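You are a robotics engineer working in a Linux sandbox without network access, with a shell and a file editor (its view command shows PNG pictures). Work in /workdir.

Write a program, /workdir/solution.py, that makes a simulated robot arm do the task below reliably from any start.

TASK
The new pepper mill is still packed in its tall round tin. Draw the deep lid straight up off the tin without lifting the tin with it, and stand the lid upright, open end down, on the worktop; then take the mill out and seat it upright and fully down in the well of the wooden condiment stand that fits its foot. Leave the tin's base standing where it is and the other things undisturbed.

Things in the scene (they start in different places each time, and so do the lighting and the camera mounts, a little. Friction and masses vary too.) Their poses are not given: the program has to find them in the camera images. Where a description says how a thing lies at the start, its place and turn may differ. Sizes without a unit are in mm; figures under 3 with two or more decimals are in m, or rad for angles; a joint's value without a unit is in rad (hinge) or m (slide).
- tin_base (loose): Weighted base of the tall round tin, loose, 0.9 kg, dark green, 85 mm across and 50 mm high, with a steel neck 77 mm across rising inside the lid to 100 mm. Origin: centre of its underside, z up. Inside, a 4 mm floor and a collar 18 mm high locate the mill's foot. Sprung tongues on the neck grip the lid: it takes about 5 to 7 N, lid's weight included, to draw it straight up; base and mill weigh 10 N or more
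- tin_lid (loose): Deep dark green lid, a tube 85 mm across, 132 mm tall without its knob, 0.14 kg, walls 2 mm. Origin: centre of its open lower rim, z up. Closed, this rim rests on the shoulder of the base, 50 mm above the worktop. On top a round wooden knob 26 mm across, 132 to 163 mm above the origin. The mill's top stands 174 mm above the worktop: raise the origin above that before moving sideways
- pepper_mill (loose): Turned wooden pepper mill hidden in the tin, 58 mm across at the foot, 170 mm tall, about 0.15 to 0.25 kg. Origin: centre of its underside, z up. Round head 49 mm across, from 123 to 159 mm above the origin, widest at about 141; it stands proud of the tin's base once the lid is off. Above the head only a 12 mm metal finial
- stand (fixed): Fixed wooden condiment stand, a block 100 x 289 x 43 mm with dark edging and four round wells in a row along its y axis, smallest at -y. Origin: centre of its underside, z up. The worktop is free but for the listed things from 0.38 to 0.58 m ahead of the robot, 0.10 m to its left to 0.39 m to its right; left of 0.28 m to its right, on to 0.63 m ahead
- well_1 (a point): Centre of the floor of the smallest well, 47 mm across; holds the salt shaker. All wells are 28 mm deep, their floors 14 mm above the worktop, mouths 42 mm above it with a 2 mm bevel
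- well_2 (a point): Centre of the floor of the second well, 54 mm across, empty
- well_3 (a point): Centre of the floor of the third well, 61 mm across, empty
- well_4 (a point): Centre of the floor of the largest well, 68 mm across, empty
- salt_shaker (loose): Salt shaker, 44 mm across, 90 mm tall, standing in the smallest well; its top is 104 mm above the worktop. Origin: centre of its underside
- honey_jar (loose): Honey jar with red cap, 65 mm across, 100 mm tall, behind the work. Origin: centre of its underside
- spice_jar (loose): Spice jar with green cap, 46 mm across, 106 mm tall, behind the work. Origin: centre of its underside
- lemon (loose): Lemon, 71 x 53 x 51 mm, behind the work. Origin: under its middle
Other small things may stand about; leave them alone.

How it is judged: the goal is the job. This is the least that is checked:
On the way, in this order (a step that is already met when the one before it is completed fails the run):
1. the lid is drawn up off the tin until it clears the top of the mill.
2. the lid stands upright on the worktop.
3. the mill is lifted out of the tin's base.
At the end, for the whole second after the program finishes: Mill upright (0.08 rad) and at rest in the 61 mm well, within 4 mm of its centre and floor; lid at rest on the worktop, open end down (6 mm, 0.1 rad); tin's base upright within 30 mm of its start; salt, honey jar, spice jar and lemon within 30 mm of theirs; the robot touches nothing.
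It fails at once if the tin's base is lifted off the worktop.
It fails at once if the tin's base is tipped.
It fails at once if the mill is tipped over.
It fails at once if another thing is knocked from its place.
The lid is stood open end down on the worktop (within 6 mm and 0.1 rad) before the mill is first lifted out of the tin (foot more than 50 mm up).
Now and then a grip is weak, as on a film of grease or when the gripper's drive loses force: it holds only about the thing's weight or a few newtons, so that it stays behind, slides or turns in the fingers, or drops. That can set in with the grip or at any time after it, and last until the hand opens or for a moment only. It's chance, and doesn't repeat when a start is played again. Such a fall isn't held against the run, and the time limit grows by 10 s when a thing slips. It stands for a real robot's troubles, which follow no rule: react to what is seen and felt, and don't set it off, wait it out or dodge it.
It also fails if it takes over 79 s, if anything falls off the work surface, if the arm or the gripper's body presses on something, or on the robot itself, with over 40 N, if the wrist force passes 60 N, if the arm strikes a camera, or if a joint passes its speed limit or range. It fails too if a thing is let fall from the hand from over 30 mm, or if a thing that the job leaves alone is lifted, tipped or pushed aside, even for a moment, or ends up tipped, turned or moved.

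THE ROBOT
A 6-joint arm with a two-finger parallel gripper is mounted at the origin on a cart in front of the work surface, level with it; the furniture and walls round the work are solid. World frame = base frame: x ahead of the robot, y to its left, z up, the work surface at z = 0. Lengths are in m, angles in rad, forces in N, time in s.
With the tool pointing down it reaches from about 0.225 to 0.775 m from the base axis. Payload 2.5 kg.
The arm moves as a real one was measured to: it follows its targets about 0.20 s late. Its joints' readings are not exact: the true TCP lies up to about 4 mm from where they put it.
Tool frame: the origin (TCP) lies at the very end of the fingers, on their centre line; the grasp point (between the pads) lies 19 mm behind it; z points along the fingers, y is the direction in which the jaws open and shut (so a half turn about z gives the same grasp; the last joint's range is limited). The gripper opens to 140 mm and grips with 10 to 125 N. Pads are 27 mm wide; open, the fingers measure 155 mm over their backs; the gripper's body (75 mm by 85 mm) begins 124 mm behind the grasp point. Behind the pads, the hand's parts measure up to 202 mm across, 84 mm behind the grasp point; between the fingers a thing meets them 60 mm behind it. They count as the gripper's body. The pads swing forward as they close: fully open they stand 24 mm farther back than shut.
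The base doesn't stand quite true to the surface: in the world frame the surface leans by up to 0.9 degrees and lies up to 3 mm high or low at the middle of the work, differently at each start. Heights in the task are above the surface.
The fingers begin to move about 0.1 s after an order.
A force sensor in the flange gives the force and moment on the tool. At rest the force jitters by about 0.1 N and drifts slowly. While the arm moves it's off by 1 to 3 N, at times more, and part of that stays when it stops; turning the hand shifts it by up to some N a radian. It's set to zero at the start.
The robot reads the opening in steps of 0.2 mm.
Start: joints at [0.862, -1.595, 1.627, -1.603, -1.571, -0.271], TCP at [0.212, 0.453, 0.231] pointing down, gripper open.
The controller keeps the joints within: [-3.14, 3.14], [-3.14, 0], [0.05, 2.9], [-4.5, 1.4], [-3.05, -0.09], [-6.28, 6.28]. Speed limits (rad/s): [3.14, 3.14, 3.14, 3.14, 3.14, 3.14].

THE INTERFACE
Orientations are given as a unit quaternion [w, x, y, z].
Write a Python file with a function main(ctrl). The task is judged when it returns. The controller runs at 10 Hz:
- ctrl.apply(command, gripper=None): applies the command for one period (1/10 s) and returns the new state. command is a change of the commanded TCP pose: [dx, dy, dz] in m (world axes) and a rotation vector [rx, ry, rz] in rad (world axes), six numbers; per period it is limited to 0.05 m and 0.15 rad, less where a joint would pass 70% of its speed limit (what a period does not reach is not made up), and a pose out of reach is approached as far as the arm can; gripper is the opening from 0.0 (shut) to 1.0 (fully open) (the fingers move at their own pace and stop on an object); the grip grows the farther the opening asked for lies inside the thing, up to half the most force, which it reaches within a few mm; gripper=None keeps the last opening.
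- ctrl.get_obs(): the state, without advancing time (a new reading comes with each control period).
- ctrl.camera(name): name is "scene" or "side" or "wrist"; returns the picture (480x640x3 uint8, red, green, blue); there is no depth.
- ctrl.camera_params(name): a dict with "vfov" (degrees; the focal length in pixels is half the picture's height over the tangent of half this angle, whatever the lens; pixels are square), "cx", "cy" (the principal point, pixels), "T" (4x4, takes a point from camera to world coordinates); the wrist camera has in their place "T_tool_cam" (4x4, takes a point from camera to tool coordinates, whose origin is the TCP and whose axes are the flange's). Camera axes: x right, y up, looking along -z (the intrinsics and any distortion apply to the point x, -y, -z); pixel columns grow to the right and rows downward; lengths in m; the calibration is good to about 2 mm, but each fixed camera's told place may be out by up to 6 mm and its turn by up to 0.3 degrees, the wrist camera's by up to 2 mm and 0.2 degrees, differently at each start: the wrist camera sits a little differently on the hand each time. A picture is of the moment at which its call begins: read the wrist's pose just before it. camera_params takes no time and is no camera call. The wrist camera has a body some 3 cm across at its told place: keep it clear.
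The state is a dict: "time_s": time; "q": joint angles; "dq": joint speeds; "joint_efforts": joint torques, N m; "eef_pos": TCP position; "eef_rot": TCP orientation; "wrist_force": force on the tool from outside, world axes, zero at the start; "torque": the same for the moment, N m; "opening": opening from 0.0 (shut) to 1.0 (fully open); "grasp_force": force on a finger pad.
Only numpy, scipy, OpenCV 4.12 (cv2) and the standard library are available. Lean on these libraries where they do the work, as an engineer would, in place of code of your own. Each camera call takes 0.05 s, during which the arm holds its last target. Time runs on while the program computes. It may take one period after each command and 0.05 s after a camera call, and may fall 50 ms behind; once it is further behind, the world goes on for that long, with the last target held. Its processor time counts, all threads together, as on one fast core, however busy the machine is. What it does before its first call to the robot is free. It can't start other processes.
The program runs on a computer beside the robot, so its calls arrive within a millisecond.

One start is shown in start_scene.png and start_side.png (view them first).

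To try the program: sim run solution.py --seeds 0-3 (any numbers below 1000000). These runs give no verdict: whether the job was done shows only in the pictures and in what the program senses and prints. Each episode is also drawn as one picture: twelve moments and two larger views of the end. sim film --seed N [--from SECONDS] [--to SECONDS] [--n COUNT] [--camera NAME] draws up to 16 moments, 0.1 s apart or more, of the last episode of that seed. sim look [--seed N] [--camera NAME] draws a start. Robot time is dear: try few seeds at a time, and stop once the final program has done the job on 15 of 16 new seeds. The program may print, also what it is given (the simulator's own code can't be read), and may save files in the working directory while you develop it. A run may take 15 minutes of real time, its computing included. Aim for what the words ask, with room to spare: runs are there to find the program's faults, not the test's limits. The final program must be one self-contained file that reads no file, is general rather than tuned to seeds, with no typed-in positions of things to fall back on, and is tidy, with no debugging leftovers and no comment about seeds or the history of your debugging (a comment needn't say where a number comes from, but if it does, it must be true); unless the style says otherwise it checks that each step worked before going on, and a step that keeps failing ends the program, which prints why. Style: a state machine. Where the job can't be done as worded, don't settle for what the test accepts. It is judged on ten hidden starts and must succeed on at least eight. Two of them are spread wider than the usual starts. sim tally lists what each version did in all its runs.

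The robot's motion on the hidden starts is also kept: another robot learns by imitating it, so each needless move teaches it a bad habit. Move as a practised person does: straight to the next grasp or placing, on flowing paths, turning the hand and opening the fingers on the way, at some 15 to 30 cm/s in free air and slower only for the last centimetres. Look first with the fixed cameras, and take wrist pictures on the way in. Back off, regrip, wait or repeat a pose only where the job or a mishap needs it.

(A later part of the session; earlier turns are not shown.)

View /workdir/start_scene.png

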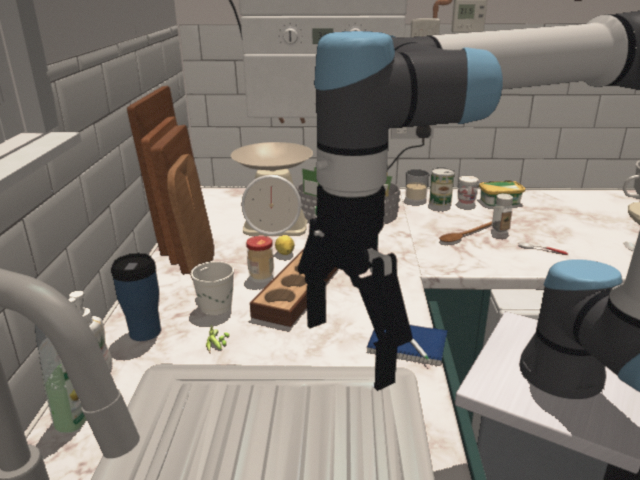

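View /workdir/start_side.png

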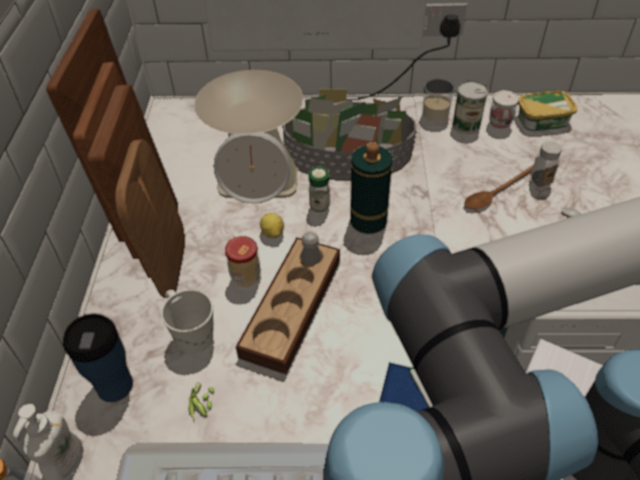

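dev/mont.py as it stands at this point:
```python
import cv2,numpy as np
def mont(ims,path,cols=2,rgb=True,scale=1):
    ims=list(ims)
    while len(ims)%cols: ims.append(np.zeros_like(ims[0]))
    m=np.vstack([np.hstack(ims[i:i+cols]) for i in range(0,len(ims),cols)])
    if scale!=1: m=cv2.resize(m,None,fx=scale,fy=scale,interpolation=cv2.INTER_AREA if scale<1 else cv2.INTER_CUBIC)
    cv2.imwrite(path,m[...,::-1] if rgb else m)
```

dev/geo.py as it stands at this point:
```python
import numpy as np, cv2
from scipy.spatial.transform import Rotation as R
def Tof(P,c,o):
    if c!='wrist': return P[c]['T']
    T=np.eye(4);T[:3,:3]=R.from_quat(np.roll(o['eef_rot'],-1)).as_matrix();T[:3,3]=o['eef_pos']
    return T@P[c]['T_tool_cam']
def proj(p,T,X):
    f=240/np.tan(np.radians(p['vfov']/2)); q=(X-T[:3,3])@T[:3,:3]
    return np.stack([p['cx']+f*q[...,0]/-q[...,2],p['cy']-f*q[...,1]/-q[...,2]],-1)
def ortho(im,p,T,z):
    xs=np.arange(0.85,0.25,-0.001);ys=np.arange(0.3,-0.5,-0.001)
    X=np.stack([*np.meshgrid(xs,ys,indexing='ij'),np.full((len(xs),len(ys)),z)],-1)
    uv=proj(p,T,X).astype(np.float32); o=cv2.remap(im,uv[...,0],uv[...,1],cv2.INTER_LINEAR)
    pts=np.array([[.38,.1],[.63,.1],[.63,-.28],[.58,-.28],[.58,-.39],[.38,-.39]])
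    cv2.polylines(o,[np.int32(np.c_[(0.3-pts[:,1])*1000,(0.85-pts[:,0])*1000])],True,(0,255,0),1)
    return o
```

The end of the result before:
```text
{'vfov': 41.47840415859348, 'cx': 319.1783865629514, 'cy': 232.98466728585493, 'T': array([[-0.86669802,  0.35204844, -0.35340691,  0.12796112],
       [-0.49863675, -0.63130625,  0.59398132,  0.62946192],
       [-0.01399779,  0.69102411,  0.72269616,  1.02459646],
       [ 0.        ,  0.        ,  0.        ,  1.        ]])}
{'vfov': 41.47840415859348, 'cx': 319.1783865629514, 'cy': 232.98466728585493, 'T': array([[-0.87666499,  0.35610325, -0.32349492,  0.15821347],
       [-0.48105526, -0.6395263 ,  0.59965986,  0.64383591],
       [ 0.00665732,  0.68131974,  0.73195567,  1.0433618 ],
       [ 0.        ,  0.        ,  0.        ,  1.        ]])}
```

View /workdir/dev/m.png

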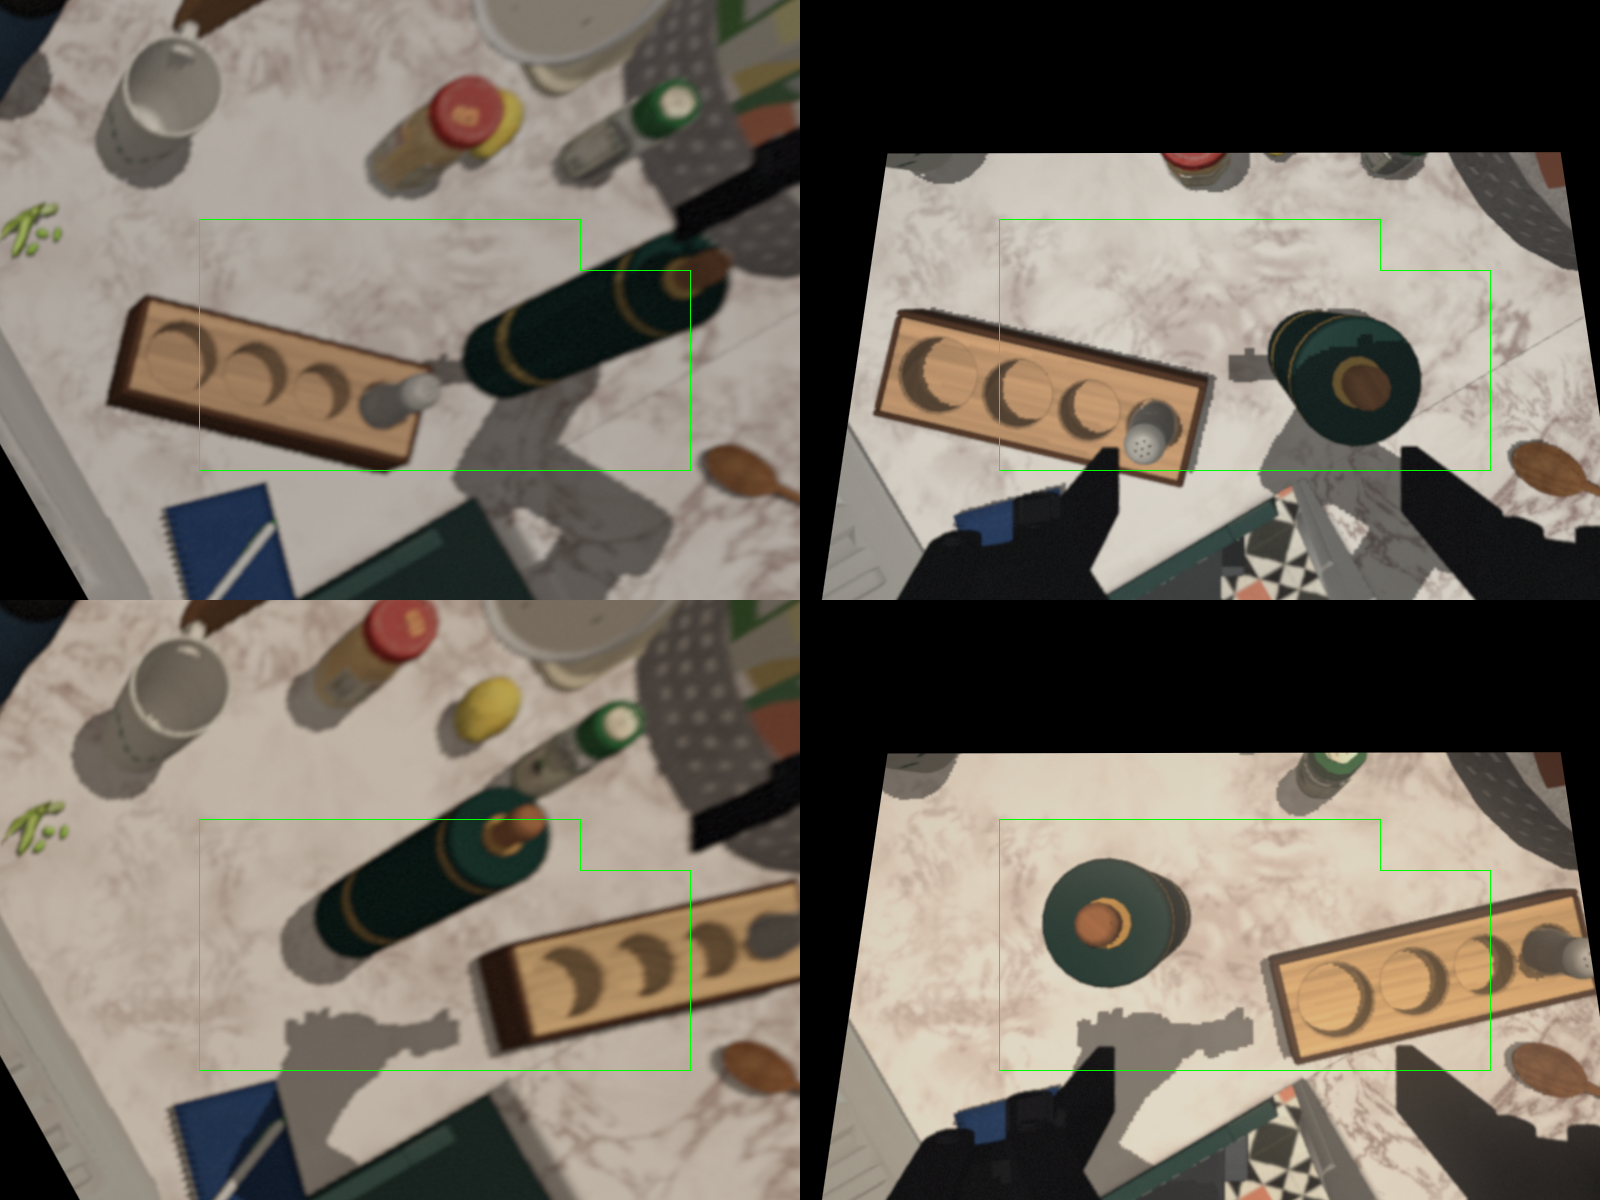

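```bash
cd /workdir/dev; python3 -c "
import pickle,glob,numpy as np
from mont import *;from geo import *
ims=[]
def crop(im,u,v,w=100,s=4): return cv2.resize(im[v:v+w,u:u+w],None,fx=s,fy=s,interpolation=cv2.INTER_CUBIC)
for k,f in enumerate(sorted(glob.glob('q_*.pkl'))):
    P,L,S=pickle.load(open(f,'rb'))
    im=S[2][2].copy(); g=(255*(im/255)**0.6).astype(np.uint8)
    ims+=[crop(g,130,260),crop(g,480,260),crop(S[-3][2],[340,310][k],[170,190][k]),crop(S[-2][2],[330,270][k],[170,210][k])]
    T=P['wrist']['T_tool_cam']
    print(proj(P['wrist'],T,np.array([[.0135,-.07,-.024],[-.0135,-.07,-.024],[.0135,.07,-.024],[-.0135,.07,-.024]])))
mont(ims,'m.png',4)
"
```

View /workdir/dev/m.png

```text
[[196.05411726 269.3143564 ]
 [199.32894641 325.28899912]
 [505.08741766 269.89450176]
 [500.07873305 325.86586951]]
[[196.05456799 269.31395361]
 [199.32937591 325.28845056]
 [505.08698009 269.89409721]
 [500.07832122 325.86531921]]
```

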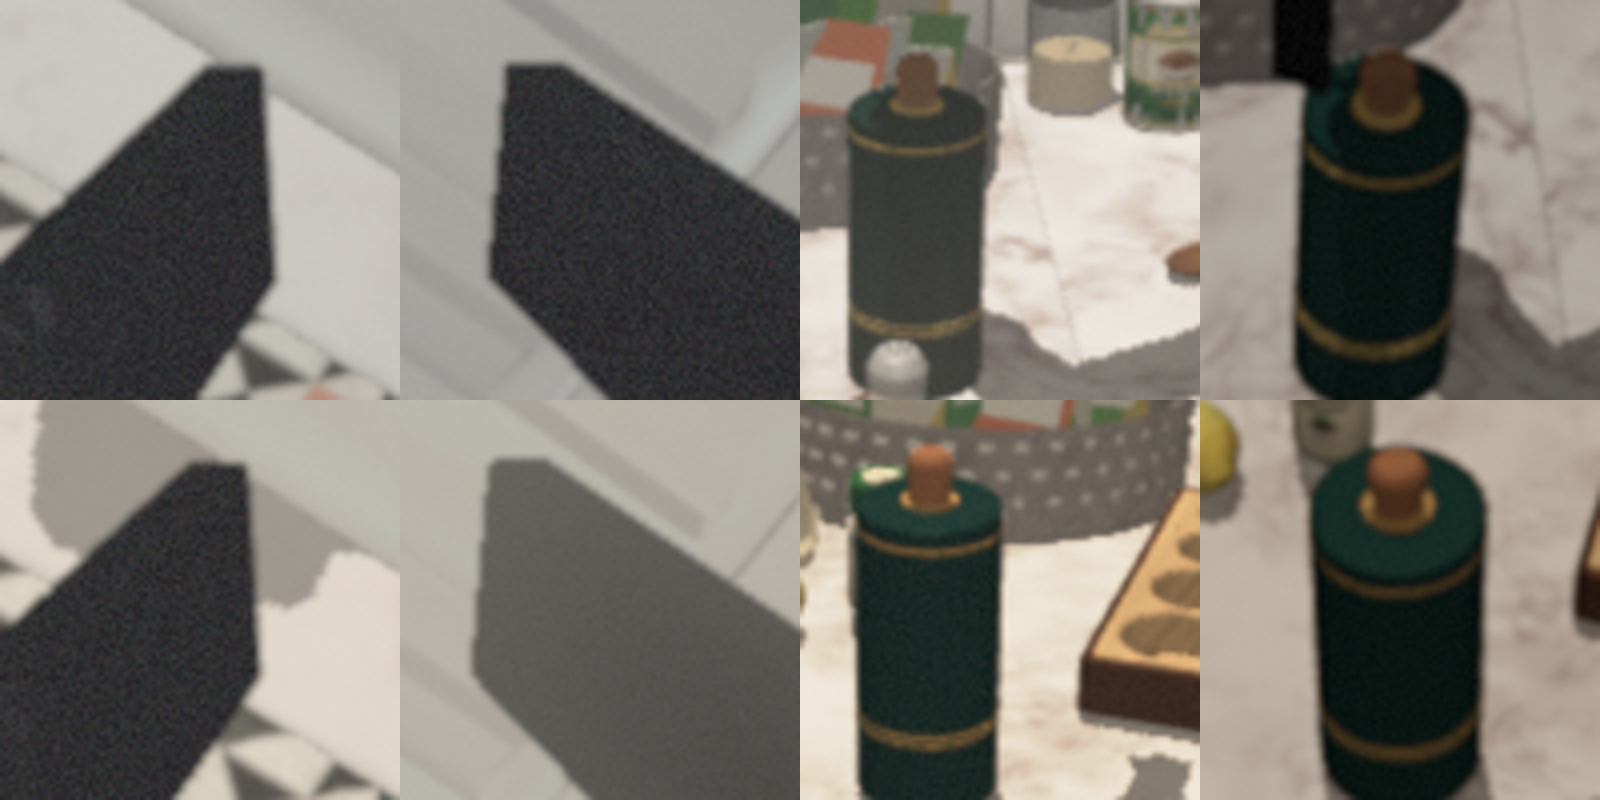

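```bash
cd /workdir/dev; cat > per.py <<'E'
import cv2
import numpy as np
from scipy.ndimage import map_coordinates
from scipy.optimize import least_squares
from scipy.spatial.transform import Rotation

cv2.setNumThreads(1)

TIN_R, BASE_H, NECK_H = 0.0425, 0.050, 0.100
LID_H, KNOB_R, KNOB_TOP = 0.132, 0.013, 0.163
STAND_W, STAND_L, STAND_H = 0.100, 0.289, 0.043
EDGING = 0.005
WELL_1_Y, WELL_3_Y, WELL_4_Y = -0.105, 0.025, 0.098
PAD_HALF, JAW_SPAN, PAD_SWING = 0.0135, 0.140, 0.024


class View:
    def __init__(self, image, params, pose):
        self.rgb = image.astype(np.float32)
        self.f = image.shape[0] / 2 / np.tan(np.radians(params["vfov"]) / 2)
        self.centre = np.array([params["cx"], params["cy"]])
        self.rot, self.eye = pose[:3, :3], pose[:3, 3]
        self.usable = np.ones(image.shape[:2], np.uint8)

    def project(self, points):
        q = (points - self.eye) @ self.rot
        return self.centre + self.f * q[..., :2] * [-1, 1] / q[..., 2:]

    def sample(self, plane, uv, order=1):
        return map_coordinates(plane, [uv[..., 1], uv[..., 0]], order=order)


def fit_edges(view, plane, model, guess, spread, reaches, contrast):
    """model(p) -> (points, outward probes); plane rises outward."""
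    guess = np.array(guess, float); p = guess.copy()
    for reach in reaches:
        points, tangents, outward = model(p, p)
        uv = view.project(points)
        along = view.project(points + 1e-4 * tangents) - uv
        normal = along[:, ::-1] * [1, -1] / np.linalg.norm(along, axis=1, keepdims=True)
        normal *= np.sign(np.sum(normal * (view.project(points + 1e-4 * outward) - uv), axis=1))[:, None]
        steps = np.arange(-reach - 1.5, reach + 1.6, 0.5)
        rays = uv[:, None] + steps[:, None] * normal[:, None]
        profile = view.sample(plane, rays)
        rise = profile[:, 4:] - profile[:, :-4]
        k = 1 + np.argmax(rise[:, 1:-1], axis=1)
        a, b, c = (rise[np.arange(len(k)), k + d] for d in (-1, 0, 1))
        offset = steps[k + 2] + 0.25 * (a - c) / np.minimum(a - 2 * b + c, -1e-6)
        seen = view.sample(view.usable, rays[:, [0, -1]], 0).all(axis=1)
        good = seen & (b > contrast) & (b >= a) & (b >= c)
        if good.sum() < 12:
            return None
        target = (uv + offset[:, None] * normal)[good]
        at = p.copy()

        def misses(q):
            return np.sum((view.project(model(q, at)[0][good]) - target) * normal[good], axis=1)

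        p = least_squares(lambda q: np.r_[misses(q), (q - guess) / spread], p, loss="cauchy",
                          f_scale=max(0.5, reach / 6), x_scale=spread, max_nfev=8).x
    fit_edges.dbg = (target, misses(p))
    return p, np.sum(np.abs(misses(p)) < 1.0) / len(good)
E
cat > t1.py <<'E'
import pickle,glob,time
from mont import *;from geo import *;from per import *
np.set_printoptions(precision=2,suppress=True,linewidth=150)
def tips(p,at):
    s=np.linspace(0,1,10)[:,None]; P=[];T=[];O=[]
    for side in(-1,1):
        y=side*.07
        for a,b,out in (([.011,y,0],[-.011,y,0],[0,-side,0]),([-p[4],y,-.003],[-p[4],y,-.014],[-1,0,0]),([p[4],y+side*.001,0],[p[4],y+side*.005,0],[1,0,0])):
            a,b=np.array(a),np.array(b); P.append(a+s*(b-a));T.append(np.tile((b-a)/np.linalg.norm(b-a),(10,1)));O.append(np.tile(out,(10,1)))
    P=np.vstack(P); return R.from_rotvec([0,0,p[3]]).apply(P)+[0,0,-.024]+p[:3],np.vstack(T),np.vstack(O)
def tin(p,at,eye):
    th=np.linspace(0,2*np.pi,90,endpoint=False); n=np.c_[np.cos(th),np.sin(th),0*th]
    d=eye[:2]-at[:2]; facing=n[:,:2]@d>TIN_R
    h=np.where(facing,0,.182)[:,None]
    return p[:3]+n*TIN_R+h*[p[3],p[4],1], np.cross([0,0,1],n), n
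def stand(p,at):
    P=[];T=[];O=[]
    hw,hl=p[4],p[5]
    for s in(-1,1):
        t=np.linspace(-.13,.13,40);P.append(np.c_[0*t+s*hw,t,0*t]);T.append(np.tile([0,1,0],(40,1)));O.append(np.tile([s,0,0],(40,1)))
        t=np.linspace(-.038,.038,16);P.append(np.c_[t,0*t+s*hl,0*t]);T.append(np.tile([1,0,0],(16,1)));O.append(np.tile([0,s,0],(16,1)))
    r=R.from_rotvec([0,0,p[3]]).as_matrix().T
    return np.vstack(P)@r+p[:3]+[0,0,.043],np.vstack(T)@r,np.vstack(O)@r
ims=[]
for k,f in enumerate(sorted(glob.glob('q_*.pkl'))):
    P,L,S=pickle.load(open(f,'rb'))
    Tc=P['wrist']['T_tool_cam'].copy()
    v=View(S[2][2],P['wrist'],Tc)
    t=time.time();r=fit_edges(v,v.rgb.mean(2),tips,[0,0,0,0,.0135],np.array([.003,.003,.003,.004,.002]),(12,4,2),10);print('tips',r[0]*1000,r[1],time.time()-t)
    p=r[0];D=np.eye(4);D[:3,:3]=R.from_rotvec([0,0,p[3]]).as_matrix();D[:3,3]=p[:3]
    P['wrist']['T_tool_cam']=np.linalg.inv(D)@Tc
    for c,o,im in S[5:]:
        if c!='wrist':continue
        v=View(im,P[c],Tof(P,c,o)); im=im.copy()
        g=[[.495,-.21,0,0,0],[.53,-.06,0,0,0]][k]
        t=time.time();r=fit_edges(v,v.rgb.mean(2),lambda p,at:tin(p,at,v.eye),g,np.array([.02,.02,.01,.01,.01]),(20,8,3,2),10)
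        if r: 
            print('tin',r[0]*1000,r[1],time.time()-t)
            for q,m in zip(*fit_edges.dbg): cv2.circle(im,np.int32(q.round()),1,(0,255,0) if abs(m)<1 else (255,0,0),-1)
        g=[[.452,.06,0,-.22,.045,.14],[.48,-.33,0,.22,.045,.14]][k]
        t=time.time();r=fit_edges(v,-v.rgb[...,0],stand,g,np.array([.02,.02,.0001,.1,.003,.003]),(20,8,3,2),10)
        if r: 
            print('  stand',r[0]*1000,r[1],time.time()-t)
            for q,m in zip(*fit_edges.dbg): cv2.circle(im,np.int32(q.round()),1,(0,255,0) if abs(m)<1 else (255,0,0),-1)
        ims.append(im)
mont(ims[1:4]+ims[5:],'m.png',3)
E
python3 t1.py
```

View /workdir/dev/m.png

```text
tips [-1.69  0.04 -1.65 -4.43 12.87] 0.9833333333333333 0.046905517578125
  stand [ 462.84   43.18   -0.   -243.71   43.46  137.71] 0.8303571428571429 0.04951214790344238
tin [ 500.01 -212.73   -4.25    0.      0.  ] 0.45555555555555555 0.03162527084350586
  stand [ 462.81   43.52   -0.   -240.6    43.49  138.6 ] 0.9464285714285714 0.05072426795959473
tin [ 499.31 -211.13   -3.13   -3.75   -6.27] 1.0 0.03375983238220215
  stand [ 462.52   44.27   -0.   -237.91   43.54  139.2 ] 1.0 0.05450582504272461
tin [ 498.97 -209.99   -2.75   -3.44   -7.58] 1.0 0.04130101203918457
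  stand [ 462.28   44.85   -0.   -236.59   43.56  139.48] 0.9642857142857143 0.05408763885498047
tips [-1.45 -1.88 -1.14 -4.15 12.97] 1.0 0.047505855560302734
tin [536.24 -50.9   -0.59   0.     0.  ] 0.35555555555555557 0.04053616523742676
tin [536.58 -51.59  -3.03   5.32   0.45] 0.8111111111111111 0.039005279541015625
  stand [ 481.71 -321.9    -0.    228.8    43.31  140.1 ] 0.2857142857142857 0.04841351509094238
tin [536.95 -50.78  -2.95   0.21   0.23] 0.9888888888888889 0.035404205322265625
  stand [ 481.23 -322.43   -0.    226.76   43.34  140.1 ] 0.6339285714285714 0.05238938331604004
tin [535.61 -49.93  -3.14   5.87  -1.18] 1.0 0.036388397216796875
  stand [ 481.11 -322.52   -0.    226.48   43.36  140.1 ] 0.8571428571428571 0.04585528373718262
```

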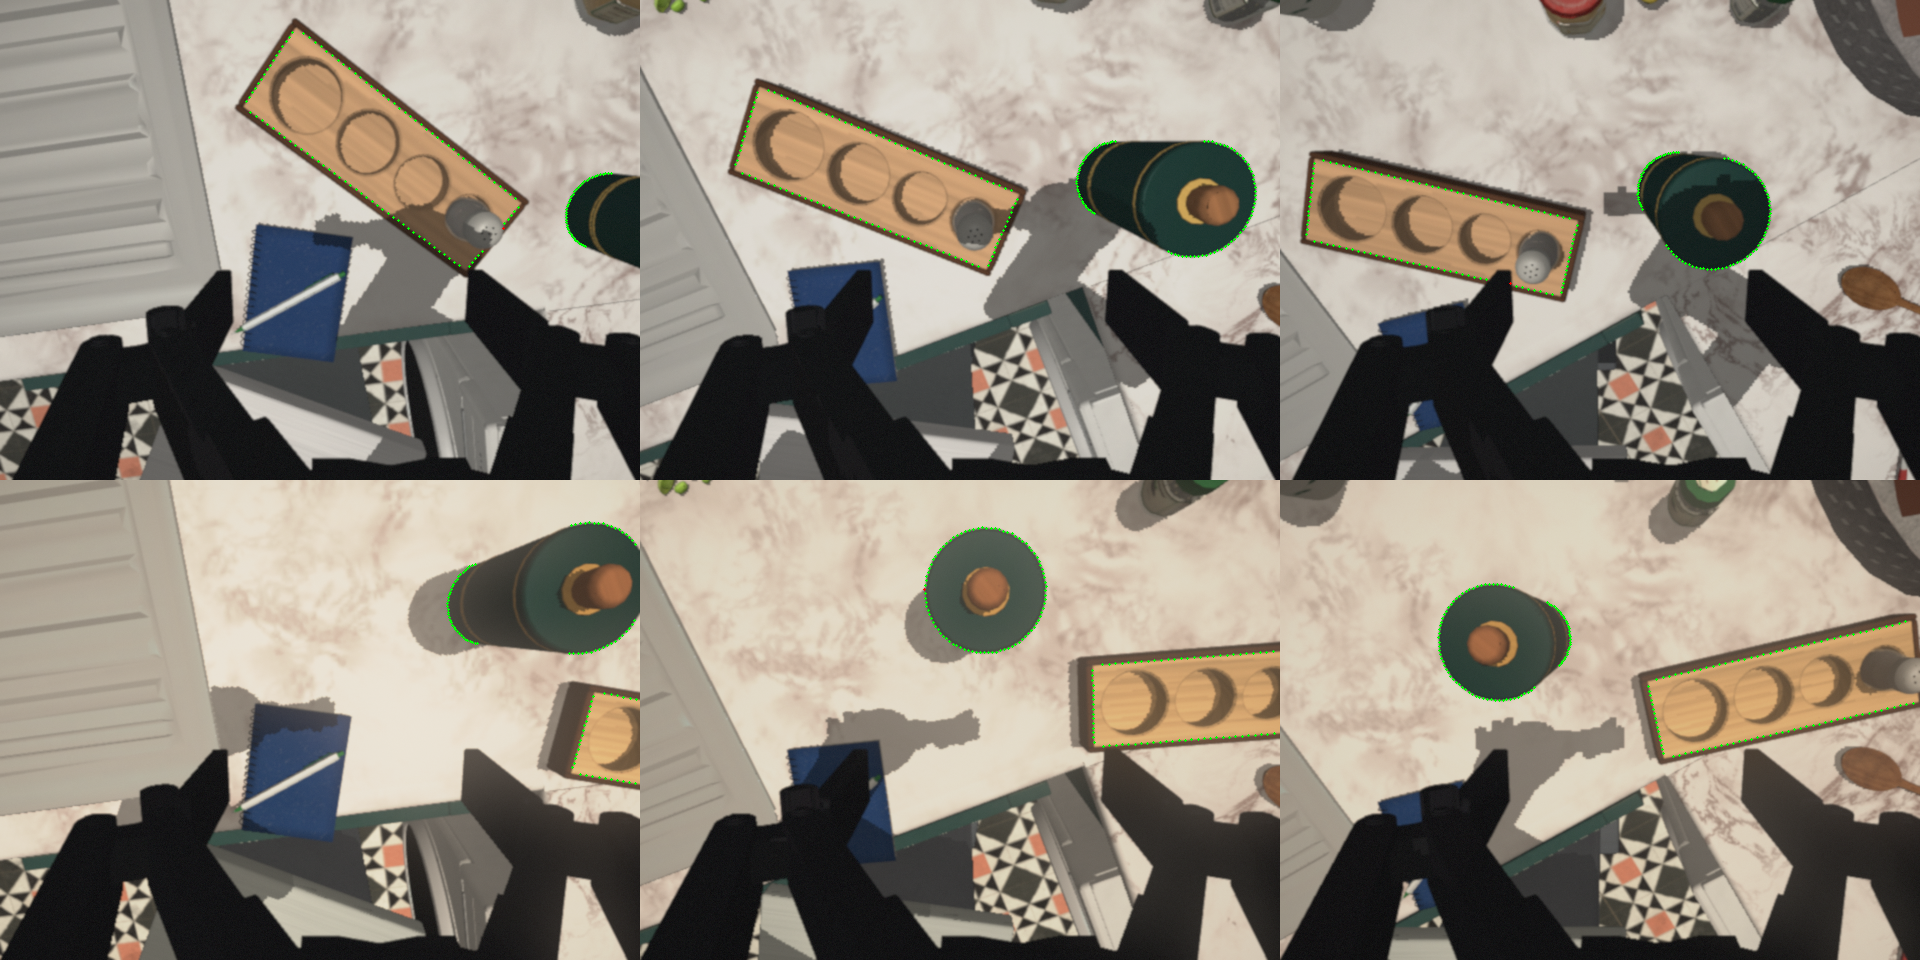

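```bash
cd /workdir; cat > dev/v1.py <<'E'
import cv2
import numpy as np
from scipy.ndimage import map_coordinates
from scipy.optimize import least_squares
from scipy.spatial.transform import Rotation

cv2.setNumThreads(1)

TIN_R, BASE_H, NECK_H = 0.0425, 0.050, 0.100
LID_H, KNOB_R, KNOB_TOP = 0.132, 0.013, 0.163
STAND_W, STAND_L, STAND_H, EDGING = 0.100, 0.289, 0.043, 0.006
WELL_1_Y, WELL_3_Y, WELL_4_Y = -0.105, 0.025, 0.098
PAD_HALF, JAW_SPAN, PAD_SWING = 0.013, 0.140, 0.024
UP = np.array([0.0, 0.0, 1.0])


def turn(yaw):
    c, s = np.cos(yaw), np.sin(yaw)
    return np.array([[c, -s, 0], [s, c, 0], [0, 0, 1]])


class View:
    def __init__(self, image, params, pose):
        self.rgb = image.astype(np.float32)
        self.f = image.shape[0] / 2 / np.tan(np.radians(params["vfov"]) / 2)
        self.centre = np.array([params["cx"], params["cy"]])
        self.rot, self.eye = pose[:3, :3], pose[:3, 3]
        self.usable = np.ones(image.shape[:2], np.uint8)

    def project(self, points):
        q = (points - self.eye) @ self.rot
        return self.centre + self.f * q[..., :2] * [-1, 1] / q[..., 2:]

    def sample(self, plane, uv):
        return cv2.remap(plane, uv.astype(np.float32), None, cv2.INTER_LINEAR)

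    def balanced(self):
        px = self.rgb[::8, ::8].reshape(-1, 3)
        light = px.min(axis=1)
        return self.rgb / np.median(px[light >= np.percentile(light, 70)], axis=0)


def fit_edges(view, plane, model, guess, spread, reaches, contrast=10):
    guess = np.array(guess, float); p = guess.copy(); spread = np.array(spread)
    for reach in reaches:
        points, tangents, outward = model(p, p)
        uv = view.project(points)
        along = view.project(points + 1e-4 * tangents) - uv
        normal = along[:, ::-1] * [1, -1] / np.linalg.norm(along, axis=1, keepdims=True)
        normal *= np.sign(np.sum(normal * (view.project(points + 1e-4 * outward) - uv), axis=1))[:, None]
        steps = np.arange(-reach - 1.5, reach + 1.6, 0.5)
        rays = uv[:, None] + steps[:, None] * normal[:, None]
        profile = view.sample(plane, rays)
        rise = profile[:, 4:] - profile[:, :-4]
        k = 1 + np.argmax(rise[:, 1:-1], axis=1)
        a, b, c = (rise[np.arange(len(k)), k + d] for d in (-1, 0, 1))
        offset = steps[k + 2] + 0.25 * (a - c) / np.minimum(a - 2 * b + c, -1e-6)
        seen = view.sample(view.usable, rays).all(axis=1)
        good = seen & (b > contrast) & (b >= a) & (b >= c)
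        if good.sum() < 12:
            return guess, 0
        target = (uv + offset[:, None] * normal)[good]
        at = p.copy()

        def misses(q):
            return np.sum((view.project(model(q, at)[0][good]) - target) * normal[good], axis=1)

        p = least_squares(lambda q: np.r_[misses(q), (q - guess) / spread], p, loss="cauchy",
                          f_scale=max(0.5, reach / 6), x_scale=spread, max_nfev=6).x
    return p, np.mean(np.abs(misses(p)) < 1.0) * np.mean(good)


def segments(rows):
    P, T, O = [], [], []
    for a, b, out, n in rows:
        P.append(np.linspace(a, b, n)); T.append(np.tile(np.subtract(b, a) / np.linalg.norm(np.subtract(b, a)), (n, 1))); O.append(np.tile(out, (n, 1)))
    return np.vstack(P), np.vstack(T), np.vstack(O)


def rigid(outline):
    def model(p, at):
        r = turn(p[3]).T
        return outline[0] @ r + p[:3], outline[1] @ r, outline[2] @ r
    return model


def fit_tips(view):
    rows = []
    for s in (-1, 1):
        y, z = s * JAW_SPAN / 2, -PAD_SWING
        rows += [([.011, y, z], [-.011, y, z], [0, -s, 0], 10),
                 ([-PAD_HALF, y, z - .003], [-PAD_HALF, y, z - .014], [-1, 0, 0], 8),
                 ([PAD_HALF, y + s * .001, z], [PAD_HALF, y + s * .005, z], [1, 0, 0], 8)]
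    return fit_edges(view, view.rgb[..., 1].copy(), rigid(segments(rows)), np.zeros(4), [.003, .003, .003, .004], (12, 4, 2))


def fit_stand(view, guess, reaches):
    w, l, z = STAND_W / 2 - EDGING, STAND_L / 2 - EDGING, STAND_H
    rows = []
    for s in (-1, 1):
        rows += [([s * w, -.95 * l, z], [s * w, .95 * l, z], [s, 0, 0], 36), ([-.85 * w, s * l, z], [.85 * w, s * l, z], [0, s, 0], 16)]
    return fit_edges(view, -view.rgb[..., 0], rigid(segments(rows)), guess, [.02, .02, .004, .1], reaches)


ANG = np.linspace(0, 2 * np.pi, 72, endpoint=False)
RING = np.c_[np.cos(ANG), np.sin(ANG), 0 * ANG]
TAN = np.cross(UP, RING)


def fit_tin(view, guess, reaches, height=BASE_H + LID_H):
    def model(p, at):
        facing = RING[:, :2] @ (view.eye - at[:3])[:2] > TIN_R
        return p[:3] + TIN_R * RING + np.where(facing, 0, height)[:, None] * [p[3], p[4], 1], TAN, RING
    return fit_edges(view, view.rgb[..., 1].copy(), model, guess, [.02, .02, .005, .01, .01], reaches)


def grid(step):
    x, y = np.meshgrid(np.arange(0.28, 0.74, step), np.arange(-0.60, 0.32, step), indexing="ij")
    return np.stack([x, y, 0 * x], -1)


def woodness(b):
    r, g, bl = cv2.split(b)
    return np.clip(((r - bl) / (r + bl + 0.05) - 0.10) / 0.08, 0, 1) * (r > g)


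def find_tin(view):
    b = view.balanced()
    r, g, _ = cv2.split(b)
    green = np.clip((0.5 - g) / 0.15, 0, 1) * np.clip(0.4 + (g - r) / (g + r + 0.1) / 0.15, 0, 1)
    wood = woodness(b)
    G = grid(0.006)
    at = lambda plane, offs: np.mean([view.sample(plane, view.project(G + o)) for o in offs], axis=0)
    top = BASE_H + LID_H
    lid = at(green, [0.033 * n + top * UP for n in RING[::9]])
    wall = at(green, [h * UP for h in (0.02, 0.05, 0.11, 0.13)])
    knob = at(wood, [(top + h) * UP for h in (0.005, 0.02)])
    score = (2 * lid + wall + knob) / 4
    i = np.unravel_index(np.argmax(score), score.shape)
    return G[i], score[i]


def wood_map(view):
    b = view.balanced()
    return view.sample(woodness(b) * (b[..., 0] > 0.25), view.project(grid(0.005) + STAND_H * UP))


def find_stand(wood):
    G = grid(0.005)
    k = np.stack(np.meshgrid(*[np.arange(-33, 34) * 0.005] * 2, [0], indexing="ij"), -1)[:, :, 0]
    best = (-1, None)
    for yaw in np.radians(np.arange(-90, 90, 5)):
        q = np.abs(k @ turn(yaw))
        d = np.maximum(q[..., 0] - STAND_W / 2, q[..., 1] - STAND_L / 2) + EDGING
        kernel = (1.0 * (d < 0) - ((d > 0) & (d < 0.018))) / np.sum(d < 0)
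        _, s, _, (j, i) = cv2.minMaxLoc(cv2.filter2D(wood, -1, kernel.astype(np.float32), borderType=cv2.BORDER_CONSTANT))
        if s > best[0]:
            best = (s, np.r_[G[i, j], yaw])
    s, p = best
    ends = [wood[np.linalg.norm(G - p[:3] - turn(p[3]) @ [0, y, 0], axis=-1) < 0.025].mean() for y in (WELL_1_Y, -WELL_1_Y)]
    if ends[0] > ends[1]:
        p[3] += np.pi
    return p, s, ends


def rounded(points, radius):
    points = np.array(points); out = [points[:1]]
    t = np.linspace(0, 1, 20)[:, None]
    for a, b, c, r in zip(points, points[1:], points[2:], radius):
        i, o = (b + (e - b) * min(r / np.linalg.norm(e - b), 0.5 if len(points) > 3 else 1) for e in (a, c))
        out.append((1 - t) ** 2 * i + 2 * t * (1 - t) * b + t ** 2 * o)
    return np.vstack(out + [points[-1:]])


class Robot:
    def __init__(self, ctrl):
        self.ctrl = ctrl; self.obs = ctrl.get_obs()
        self.target = self.obs["eef_pos"].copy()
        x = self.pose()[:3, 0]; self.yaw = np.arctan2(x[1], x[0])
        self.mount = ctrl.camera_params("wrist")["T_tool_cam"]

    def pose(self):
        T = np.eye(4); T[:3, :3] = Rotation.from_quat(np.roll(self.obs["eef_rot"], -1)).as_matrix(); T[:3, 3] = self.obs["eef_pos"]
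        return T

    def step(self, pos=None, yaw=None, gap=None):
        pos = self.target if pos is None else pos; yaw = self.yaw if yaw is None else yaw
        self.obs = self.ctrl.apply([*(pos - self.target), 0, 0, yaw - self.yaw], None if gap is None else gap / JAW_SPAN)
        self.target, self.yaw = np.array(pos), yaw

    def look(self, name):
        p = self.ctrl.camera_params(name)
        return View(self.ctrl.camera(name), p, self.pose() @ self.mount if name == "wrist" else p["T"])

    def glide(self, via, radius=(), speed=0.28, yaw=None, gap=None, accel=0.6, end=0.0):
        path = rounded([self.target, *via], radius)
        arc = np.r_[0, np.cumsum(np.linalg.norm(np.diff(path, axis=0), axis=1))]
        s = v = 0; yaw0 = self.yaw; self.shift = np.zeros(3); sh = np.zeros(3)
        while s < arc[-1]:
            v = min(speed, v + accel * .1, max(np.sqrt(end ** 2 + 2 * accel * (arc[-1] - s)) - accel * .05, 0.01))
            s = min(arc[-1], s + v * .1)
            sh += (self.shift - sh) * (0.5 if s < arc[-1] else 1)
            u = min(1, s / max(arc[-1] - 0.15, .01))
            self.step(np.array([np.interp(s, arc, c) for c in path.T]) + sh, None if yaw is None else yaw0 + (yaw - yaw0) * u * u * (3 - 2 * u), gap)
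            yield arc[-1] - s

    def go(self, *a, **k):
        for _ in self.glide(*a, **k): pass

    def wait(self, n, gap=None):
        for _ in range(n): self.step(gap=gap)

    def touch(self, depth):
        f0 = self.obs["wrist_force"][2]; z = self.target[2] - depth
        while self.target[2] > z:
            self.step(self.target - 0.001 * UP)
            if self.obs["wrist_force"][2] - f0 > 4:
                print("touch", self.obs["eef_pos"], self.obs["wrist_force"][2] - f0)
                self.step(np.r_[self.target[:2], self.obs["eef_pos"][2]])
                return True


def main(ctrl):
    np.set_printoptions(precision=4, suppress=True)
    r = Robot(ctrl)
    v = View(ctrl.camera("wrist"), ctrl.camera_params("wrist"), r.mount)
    p, q = fit_tips(v); print("tips", p, q)
    D = np.eye(4); D[:3, :3] = turn(p[3]); D[:3, 3] = p[:3]; r.mount = np.linalg.inv(D) @ r.mount
    v = r.look("side"); tin, s = find_tin(v); print(tin, s)
    tin, q = fit_tin(v, np.r_[tin, 0, 0], (5, 2)); print("tin", tin, q)
    top = lambda: tin[:3] + 0.187 * np.r_[tin[3:], 1]
    g = top(); n = 0; views = []
    for left in r.glide([g + 0.14 * UP, g], [0.10], yaw=0, gap=0.065):
        if 0.03 < left < 0.25:
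            n += 1
            if n % 2:
                v = r.look("wrist"); views.append(v); t, q = fit_tin(v, tin, (15, 5, 2)); print(left, "tin", t, q)
                if q > .5: tin = t; r.shift = top() - g
    r.wait(2); r.look("wrist"); r.wait(1, 0.0)
    v = r.look("side"); wood = np.maximum(wood_map(v), np.maximum(wood_map(views[0]), wood_map(views[1])))
    r.wait(1); stand, s, e = find_stand(wood); print("stand", stand, s, e); r.wait(1)
    stand, q = fit_stand(views[1], stand, (15, 5, 2)); print(stand, q)
    r.wait(2); r.look("wrist")
    well = lambda: stand[:3] + turn(stand[3]) @ [0, WELL_3_Y, 0.014]
    G = grid(0.01).reshape(-1, 3); G = G[(G[:, 0] > .44) & (G[:, 0] < .575) & (G[:, 1] < .045) & (G[:, 1] > -.23)]
    ql = np.abs((G - stand[:3]) @ turn(stand[3]))[:, :2] - [STAND_W / 2, STAND_L / 2]
    G = G[(np.linalg.norm(np.maximum(ql, 0), axis=1) > .07) & (np.linalg.norm(G - tin[:3], axis=1) > .125)]
    spot = G[np.argmin(np.linalg.norm(G - tin[:3], axis=1))]; print("spot", spot)
    g = r.target.copy()
    r.go([g + 0.055 * UP], speed=0.06, end=0.06)
    hi = g[2] + 0.175; down = np.r_[spot[:2], g[2] - 0.05 + 0.005]
    for i, left in enumerate(r.glide([np.r_[g[:2], hi], np.r_[spot[:2], hi], down], [.04, .05], speed=.22)):
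        if i % 5 == 0: r.look("wrist")
    r.wait(2); r.touch(0.012); r.wait(4, 0.08); r.look("wrist")
    m = tin[:3] + 0.126 * np.r_[tin[3:], 1]
    for i, left in enumerate(r.glide([np.r_[spot[:2], .23], np.r_[m[:2], .23], m], [.04, .04], speed=.22)):
        if i % 2 == 0: r.look("wrist")
    r.wait(3); r.look("wrist"); r.wait(6, 0.0); r.look("wrist")
    w = well(); hi = m[2] + 0.135
    for i, left in enumerate(r.glide([np.r_[m[:2], hi], np.r_[w[:2], hi], w + (0.122 + 0.040) * UP], [.025, .04], speed=.22)):
        if i % 2 == 0:
            v = r.look("wrist"); print(left, fit_stand(v, stand, (5, 2)))
    r.wait(3); r.look("wrist"); r.look("side"); r.look("scene")
    r.touch(0.05); r.wait(2); r.look("wrist"); r.wait(4, 0.08)
    r.go([r.target + 0.07 * UP]); r.wait(2); r.look("wrist"); r.look("side")
E
cat > dev/rec.py <<'E'


_main = main
def main(ctrl):
    import pickle, time
    class Rec:
        def __init__(s): s.L=[]; s.S=[]; s.cmd=np.r_[ctrl.get_obs()['eef_pos'],0,0,0]
        def apply(s,c,gripper=None):
            o=ctrl.apply(c,gripper); s.cmd=s.cmd+c; s.L.append((s.cmd.copy(),gripper,o)); return o
        def get_obs(s): return ctrl.get_obs()
        def camera_params(s,n): return ctrl.camera_params(n)
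        def camera(s,n):
            o=ctrl.get_obs(); im=ctrl.camera(n); s.S.append((n,o,im)); return im
    r=Rec()
    try: _main(r)
    finally:
        name='dev/log/r_%d.pkl'%(time.time()*1000%1e9); print(name)
        pickle.dump(({c:ctrl.camera_params(c) for c in ('scene','side','wrist')},r.L,r.S),open(name,'wb'))
E
mkdir -p dev/log; cat > dev/t2.py <<'E'
import pickle,glob,time,sys
from mont import *;from v1 import *
P,L,S=pickle.load(open(sorted(glob.glob('q_*.pkl'))[1],'rb'))
ims=[]
for f in ['../start_side.png']+[f'../pics/look_{i}.png' for i in range(1,7)]:
    im=cv2.imread(f)[...,::-1].copy(); v=View(im,P['side'],P['side']['T'])
    t=time.time();p,s=find_tin(v);t=time.time()-t; print(p,s,t,fit_tin(v,np.r_[p,0,0],(5,2)))
    t=time.time();w=wood_map(v);print('   ',find_stand(w),time.time()-t)
    ims.append(np.uint8(w*255))
mont(ims,'m.png',4,False,2)
E
cd dev; python3 t2.py
```

View /workdir/dev/m.png

```text
[ 0.538 -0.3    0.   ] 0.9373682 0.027271032333374023 (array([ 0.54172524, -0.30241038, -0.00058109,  0.01868142,  0.00157525]), np.float64(0.7638888888888888))
    (array([0.565     , 0.01      , 0.        , 0.17453293]), 0.747627317905426, [np.float32(0.4816599), np.float32(1.0)]) 0.08769345283508301
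[ 0.532 -0.054  0.   ] 0.92255425 0.026741981506347656 (array([ 5.42002589e-01, -7.21633389e-02, -2.41483079e-02,  1.69893419e-02,
        2.71035790e-04]), np.float64(0.9861111111111112))
    (array([ 0.48      , -0.325     ,  0.        ,  0.17453293]), 0.6962864398956299, [np.float32(0.15504321), np.float32(0.55087656)]) 0.08066892623901367
[ 0.448 -0.216  0.   ] 0.85926926 0.0238797664642334 (array([ 0.44697565, -0.24191458, -0.01855754,  0.02091075, -0.00045013]), np.float64(0.5555555555555556))
    (array([ 0.455     ,  0.065     ,  0.        , -0.17453293]), 0.7811947464942932, [np.float32(0.6463578), np.float32(1.0)]) 0.07753539085388184
[0.502 0.006 0.   ] 0.9326274 0.023027420043945312 (array([ 5.14131068e-01, -4.89090609e-04, -7.93821386e-03, -1.54874551e-02,
       -2.66581549e-03]), np.float64(0.9583333333333334))
    (array([ 0.505     , -0.275     ,  0.        ,  3.05432619]), 0.4557463228702545, [np.float32(0.17123047), np.float32(0.1604481)]) 0.08026432991027832
[ 0.454 -0.252  0.   ] 0.81916326 0.022096633911132812 (array([ 0.46954437, -0.30690013, -0.05785336, -0.00078346, -0.02563366]), np.float64(0.5694444444444444))
    (array([ 0.47      ,  0.04      ,  0.        , -0.26179939]), 0.7308007478713989, [np.float32(0.24526097), np.float32(0.99922603)]) 0.07877588272094727
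[0.484 0.048 0.   ] 0.928977 0.024455547332763672 (array([4.89718415e-01, 4.36032144e-02, 1.53121107e-04, 1.71741831e-03,
       1.26239471e-03]), np.float64(0.8888888888888888))
    (array([ 0.45      , -0.375     ,  0.        , -0.08726646]), 0.7115142941474915, [np.float32(0.29658732), np.float32(0.96739805)]) 0.08068537712097168
[ 0.448 -0.234  0.   ] 0.875 0.023796558380126953 (array([ 4.48302640e-01, -2.42724460e-01,  6.03502495e-04, -3.78778379e-05,
       -4.22246455e-04]), np.float64(0.4444444444444444))
    (array([ 0.455     ,  0.035     ,  0.        , -0.08726646]), 0.7502559423446655, [np.float32(0.4269927), np.float32(1.0)]) 0.07717490196228027
```

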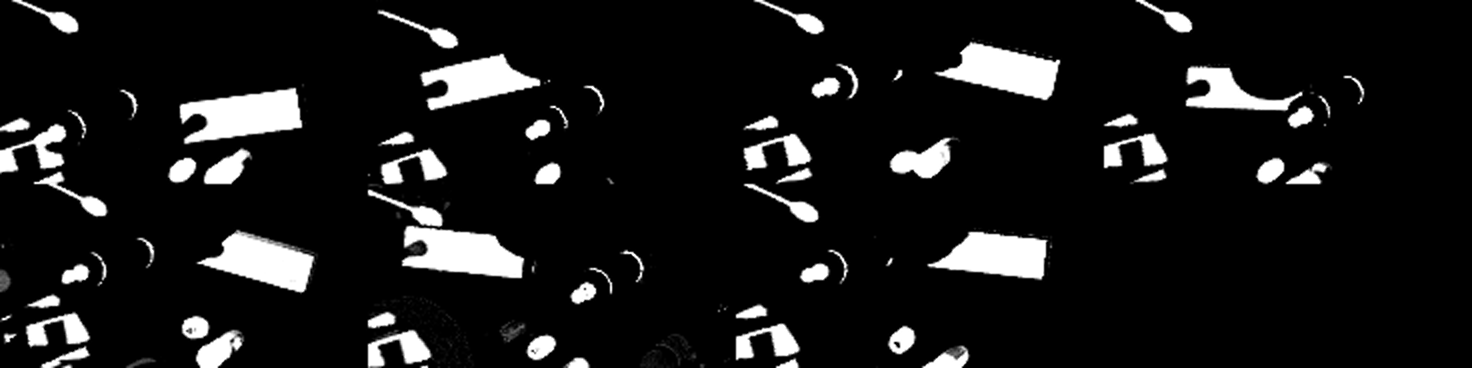

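```bash
cd /workdir/dev; python3 - <<'E'
s=open('v1.py').read()
s=s.replace('''least_squares(lambda q: np.r_[misses(q), (q - guess) / spread], p, loss="cauchy",
                          f_scale=max(0.5, reach / 6), x_scale=spread, max_nfev=6).x''','''least_squares(lambda q: np.r_[soft * np.arctan(misses(q) / soft), (q - guess) / spread], p, x_scale=spread, max_nfev=6).x''')
s=s.replace("        at = p.copy()\n","        at = p.copy(); soft = reach / 3\n")
s=s.replace('''tin, q = fit_tin(v, np.r_[tin, 0, 0], (5, 2)); print("tin", tin, q)''','tin = np.r_[tin, 0, 0]')
open('v1.py','w').write(s)
E
cat > t3.py <<'E'
import pickle,glob,time,sys
from mont import *;from v1 import *;from geo import Tof
ims=[]
for k,f in enumerate(sorted(glob.glob('q_*.pkl'))):
    P,L,S=pickle.load(open(f,'rb'))
    for c,o,im in S[7:]:
        if c!='wrist':continue
        v=View(im,P[c],Tof(P,c,o))
        p,q=fit_stand(v,[[.462,.044,0,-.24],[.48,-.32,0,.22]][k],(15,5,2));print(p,q)
        if q<.7: continue
        x,y=np.meshgrid(np.arange(-.06,.06,.00025),np.arange(-.16,.16,.00025),indexing='ij')
        ims.append(np.uint8(v.sample(v.rgb,v.project(np.stack([x,y,0*x+.042],-1)@turn(p[3]).T+p[:3]))))
        for y0,r0 in ((-.04,.027),(.026,.0305),(.098,.034)):
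            # radial edge energy at the mouth
            g=cv2.GaussianBlur(v.rgb[...,0],(0,0),.6); best=[]
            for rr in (r0,r0+.001,r0+.002):
              ys=y0+np.arange(-.008,.008,.00025);sc=[]
              for yy in ys:
                f_=lambda r:v.sample(g,v.project(((RING*r+[0,yy,.042])@turn(p[3]).T+p[:3])[None]))
                sc.append(np.sqrt(np.abs(f_(rr+.0005)-f_(rr-.0005))).mean())
              best.append((round(float(max(sc)),2),round(ys[np.argmax(sc)]*1000,2)))
            print('   ',best)
mont(ims[:3],'m.png',1)
E
python3 t3.py
```

View /workdir/dev/m.png

```text
[ 0.46164897  0.04372339 -0.0015512  -0.23653386] 0.8365384615384616
    [(3.62, np.float64(-48.0)), (3.95, np.float64(-46.25)), (3.55, np.float64(-47.0))]
    [(4.27, np.float64(23.0)), (4.74, np.float64(20.25)), (4.36, np.float64(20.25))]
    [(4.01, np.float64(94.75)), (4.12, np.float64(95.75)), (4.03, np.float64(94.25))]
[ 0.4602546   0.04392966  0.00307605 -0.23507745] 0.8846153846153846
    [(3.96, np.float64(-46.0)), (3.82, np.float64(-45.5)), (3.8, np.float64(-46.5))]
    [(3.81, np.float64(21.0)), (3.69, np.float64(22.0)), (3.83, np.float64(20.0))]
    [(3.61, np.float64(95.0)), (3.75, np.float64(93.5)), (3.72, np.float64(94.5))]
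[ 0.45983634  0.04388874  0.00434909 -0.23441631] 0.8076923076923076
    [(3.72, np.float64(-45.5)), (3.56, np.float64(-45.25)), (3.41, np.float64(-46.75))]
    [(3.49, np.float64(21.0)), (3.36, np.float64(22.0)), (3.43, np.float64(20.5))]
    [(3.28, np.float64(94.5)), (3.43, np.float64(93.25)), (3.33, np.float64(95.75))]
[ 0.48104282 -0.32167091 -0.00358611  0.23492545] 0.3076923076923077
[ 0.47942813 -0.32103403 -0.00509138  0.23081532] 0.6442307692307693
[ 0.47917609 -0.31966166 -0.00297825  0.23054002] 0.8557692307692308
    [(3.6, np.float64(-46.75)), (3.57, np.float64(-47.75)), (3.27, np.float64(-46.25))]
    [(3.54, np.float64(20.5)), (3.57, np.float64(19.75)), (3.42, np.float64(21.0))]
    [(3.72, np.float64(94.25)), (3.68, np.float64(94.0)), (3.44, np.float64(95.25))]
```

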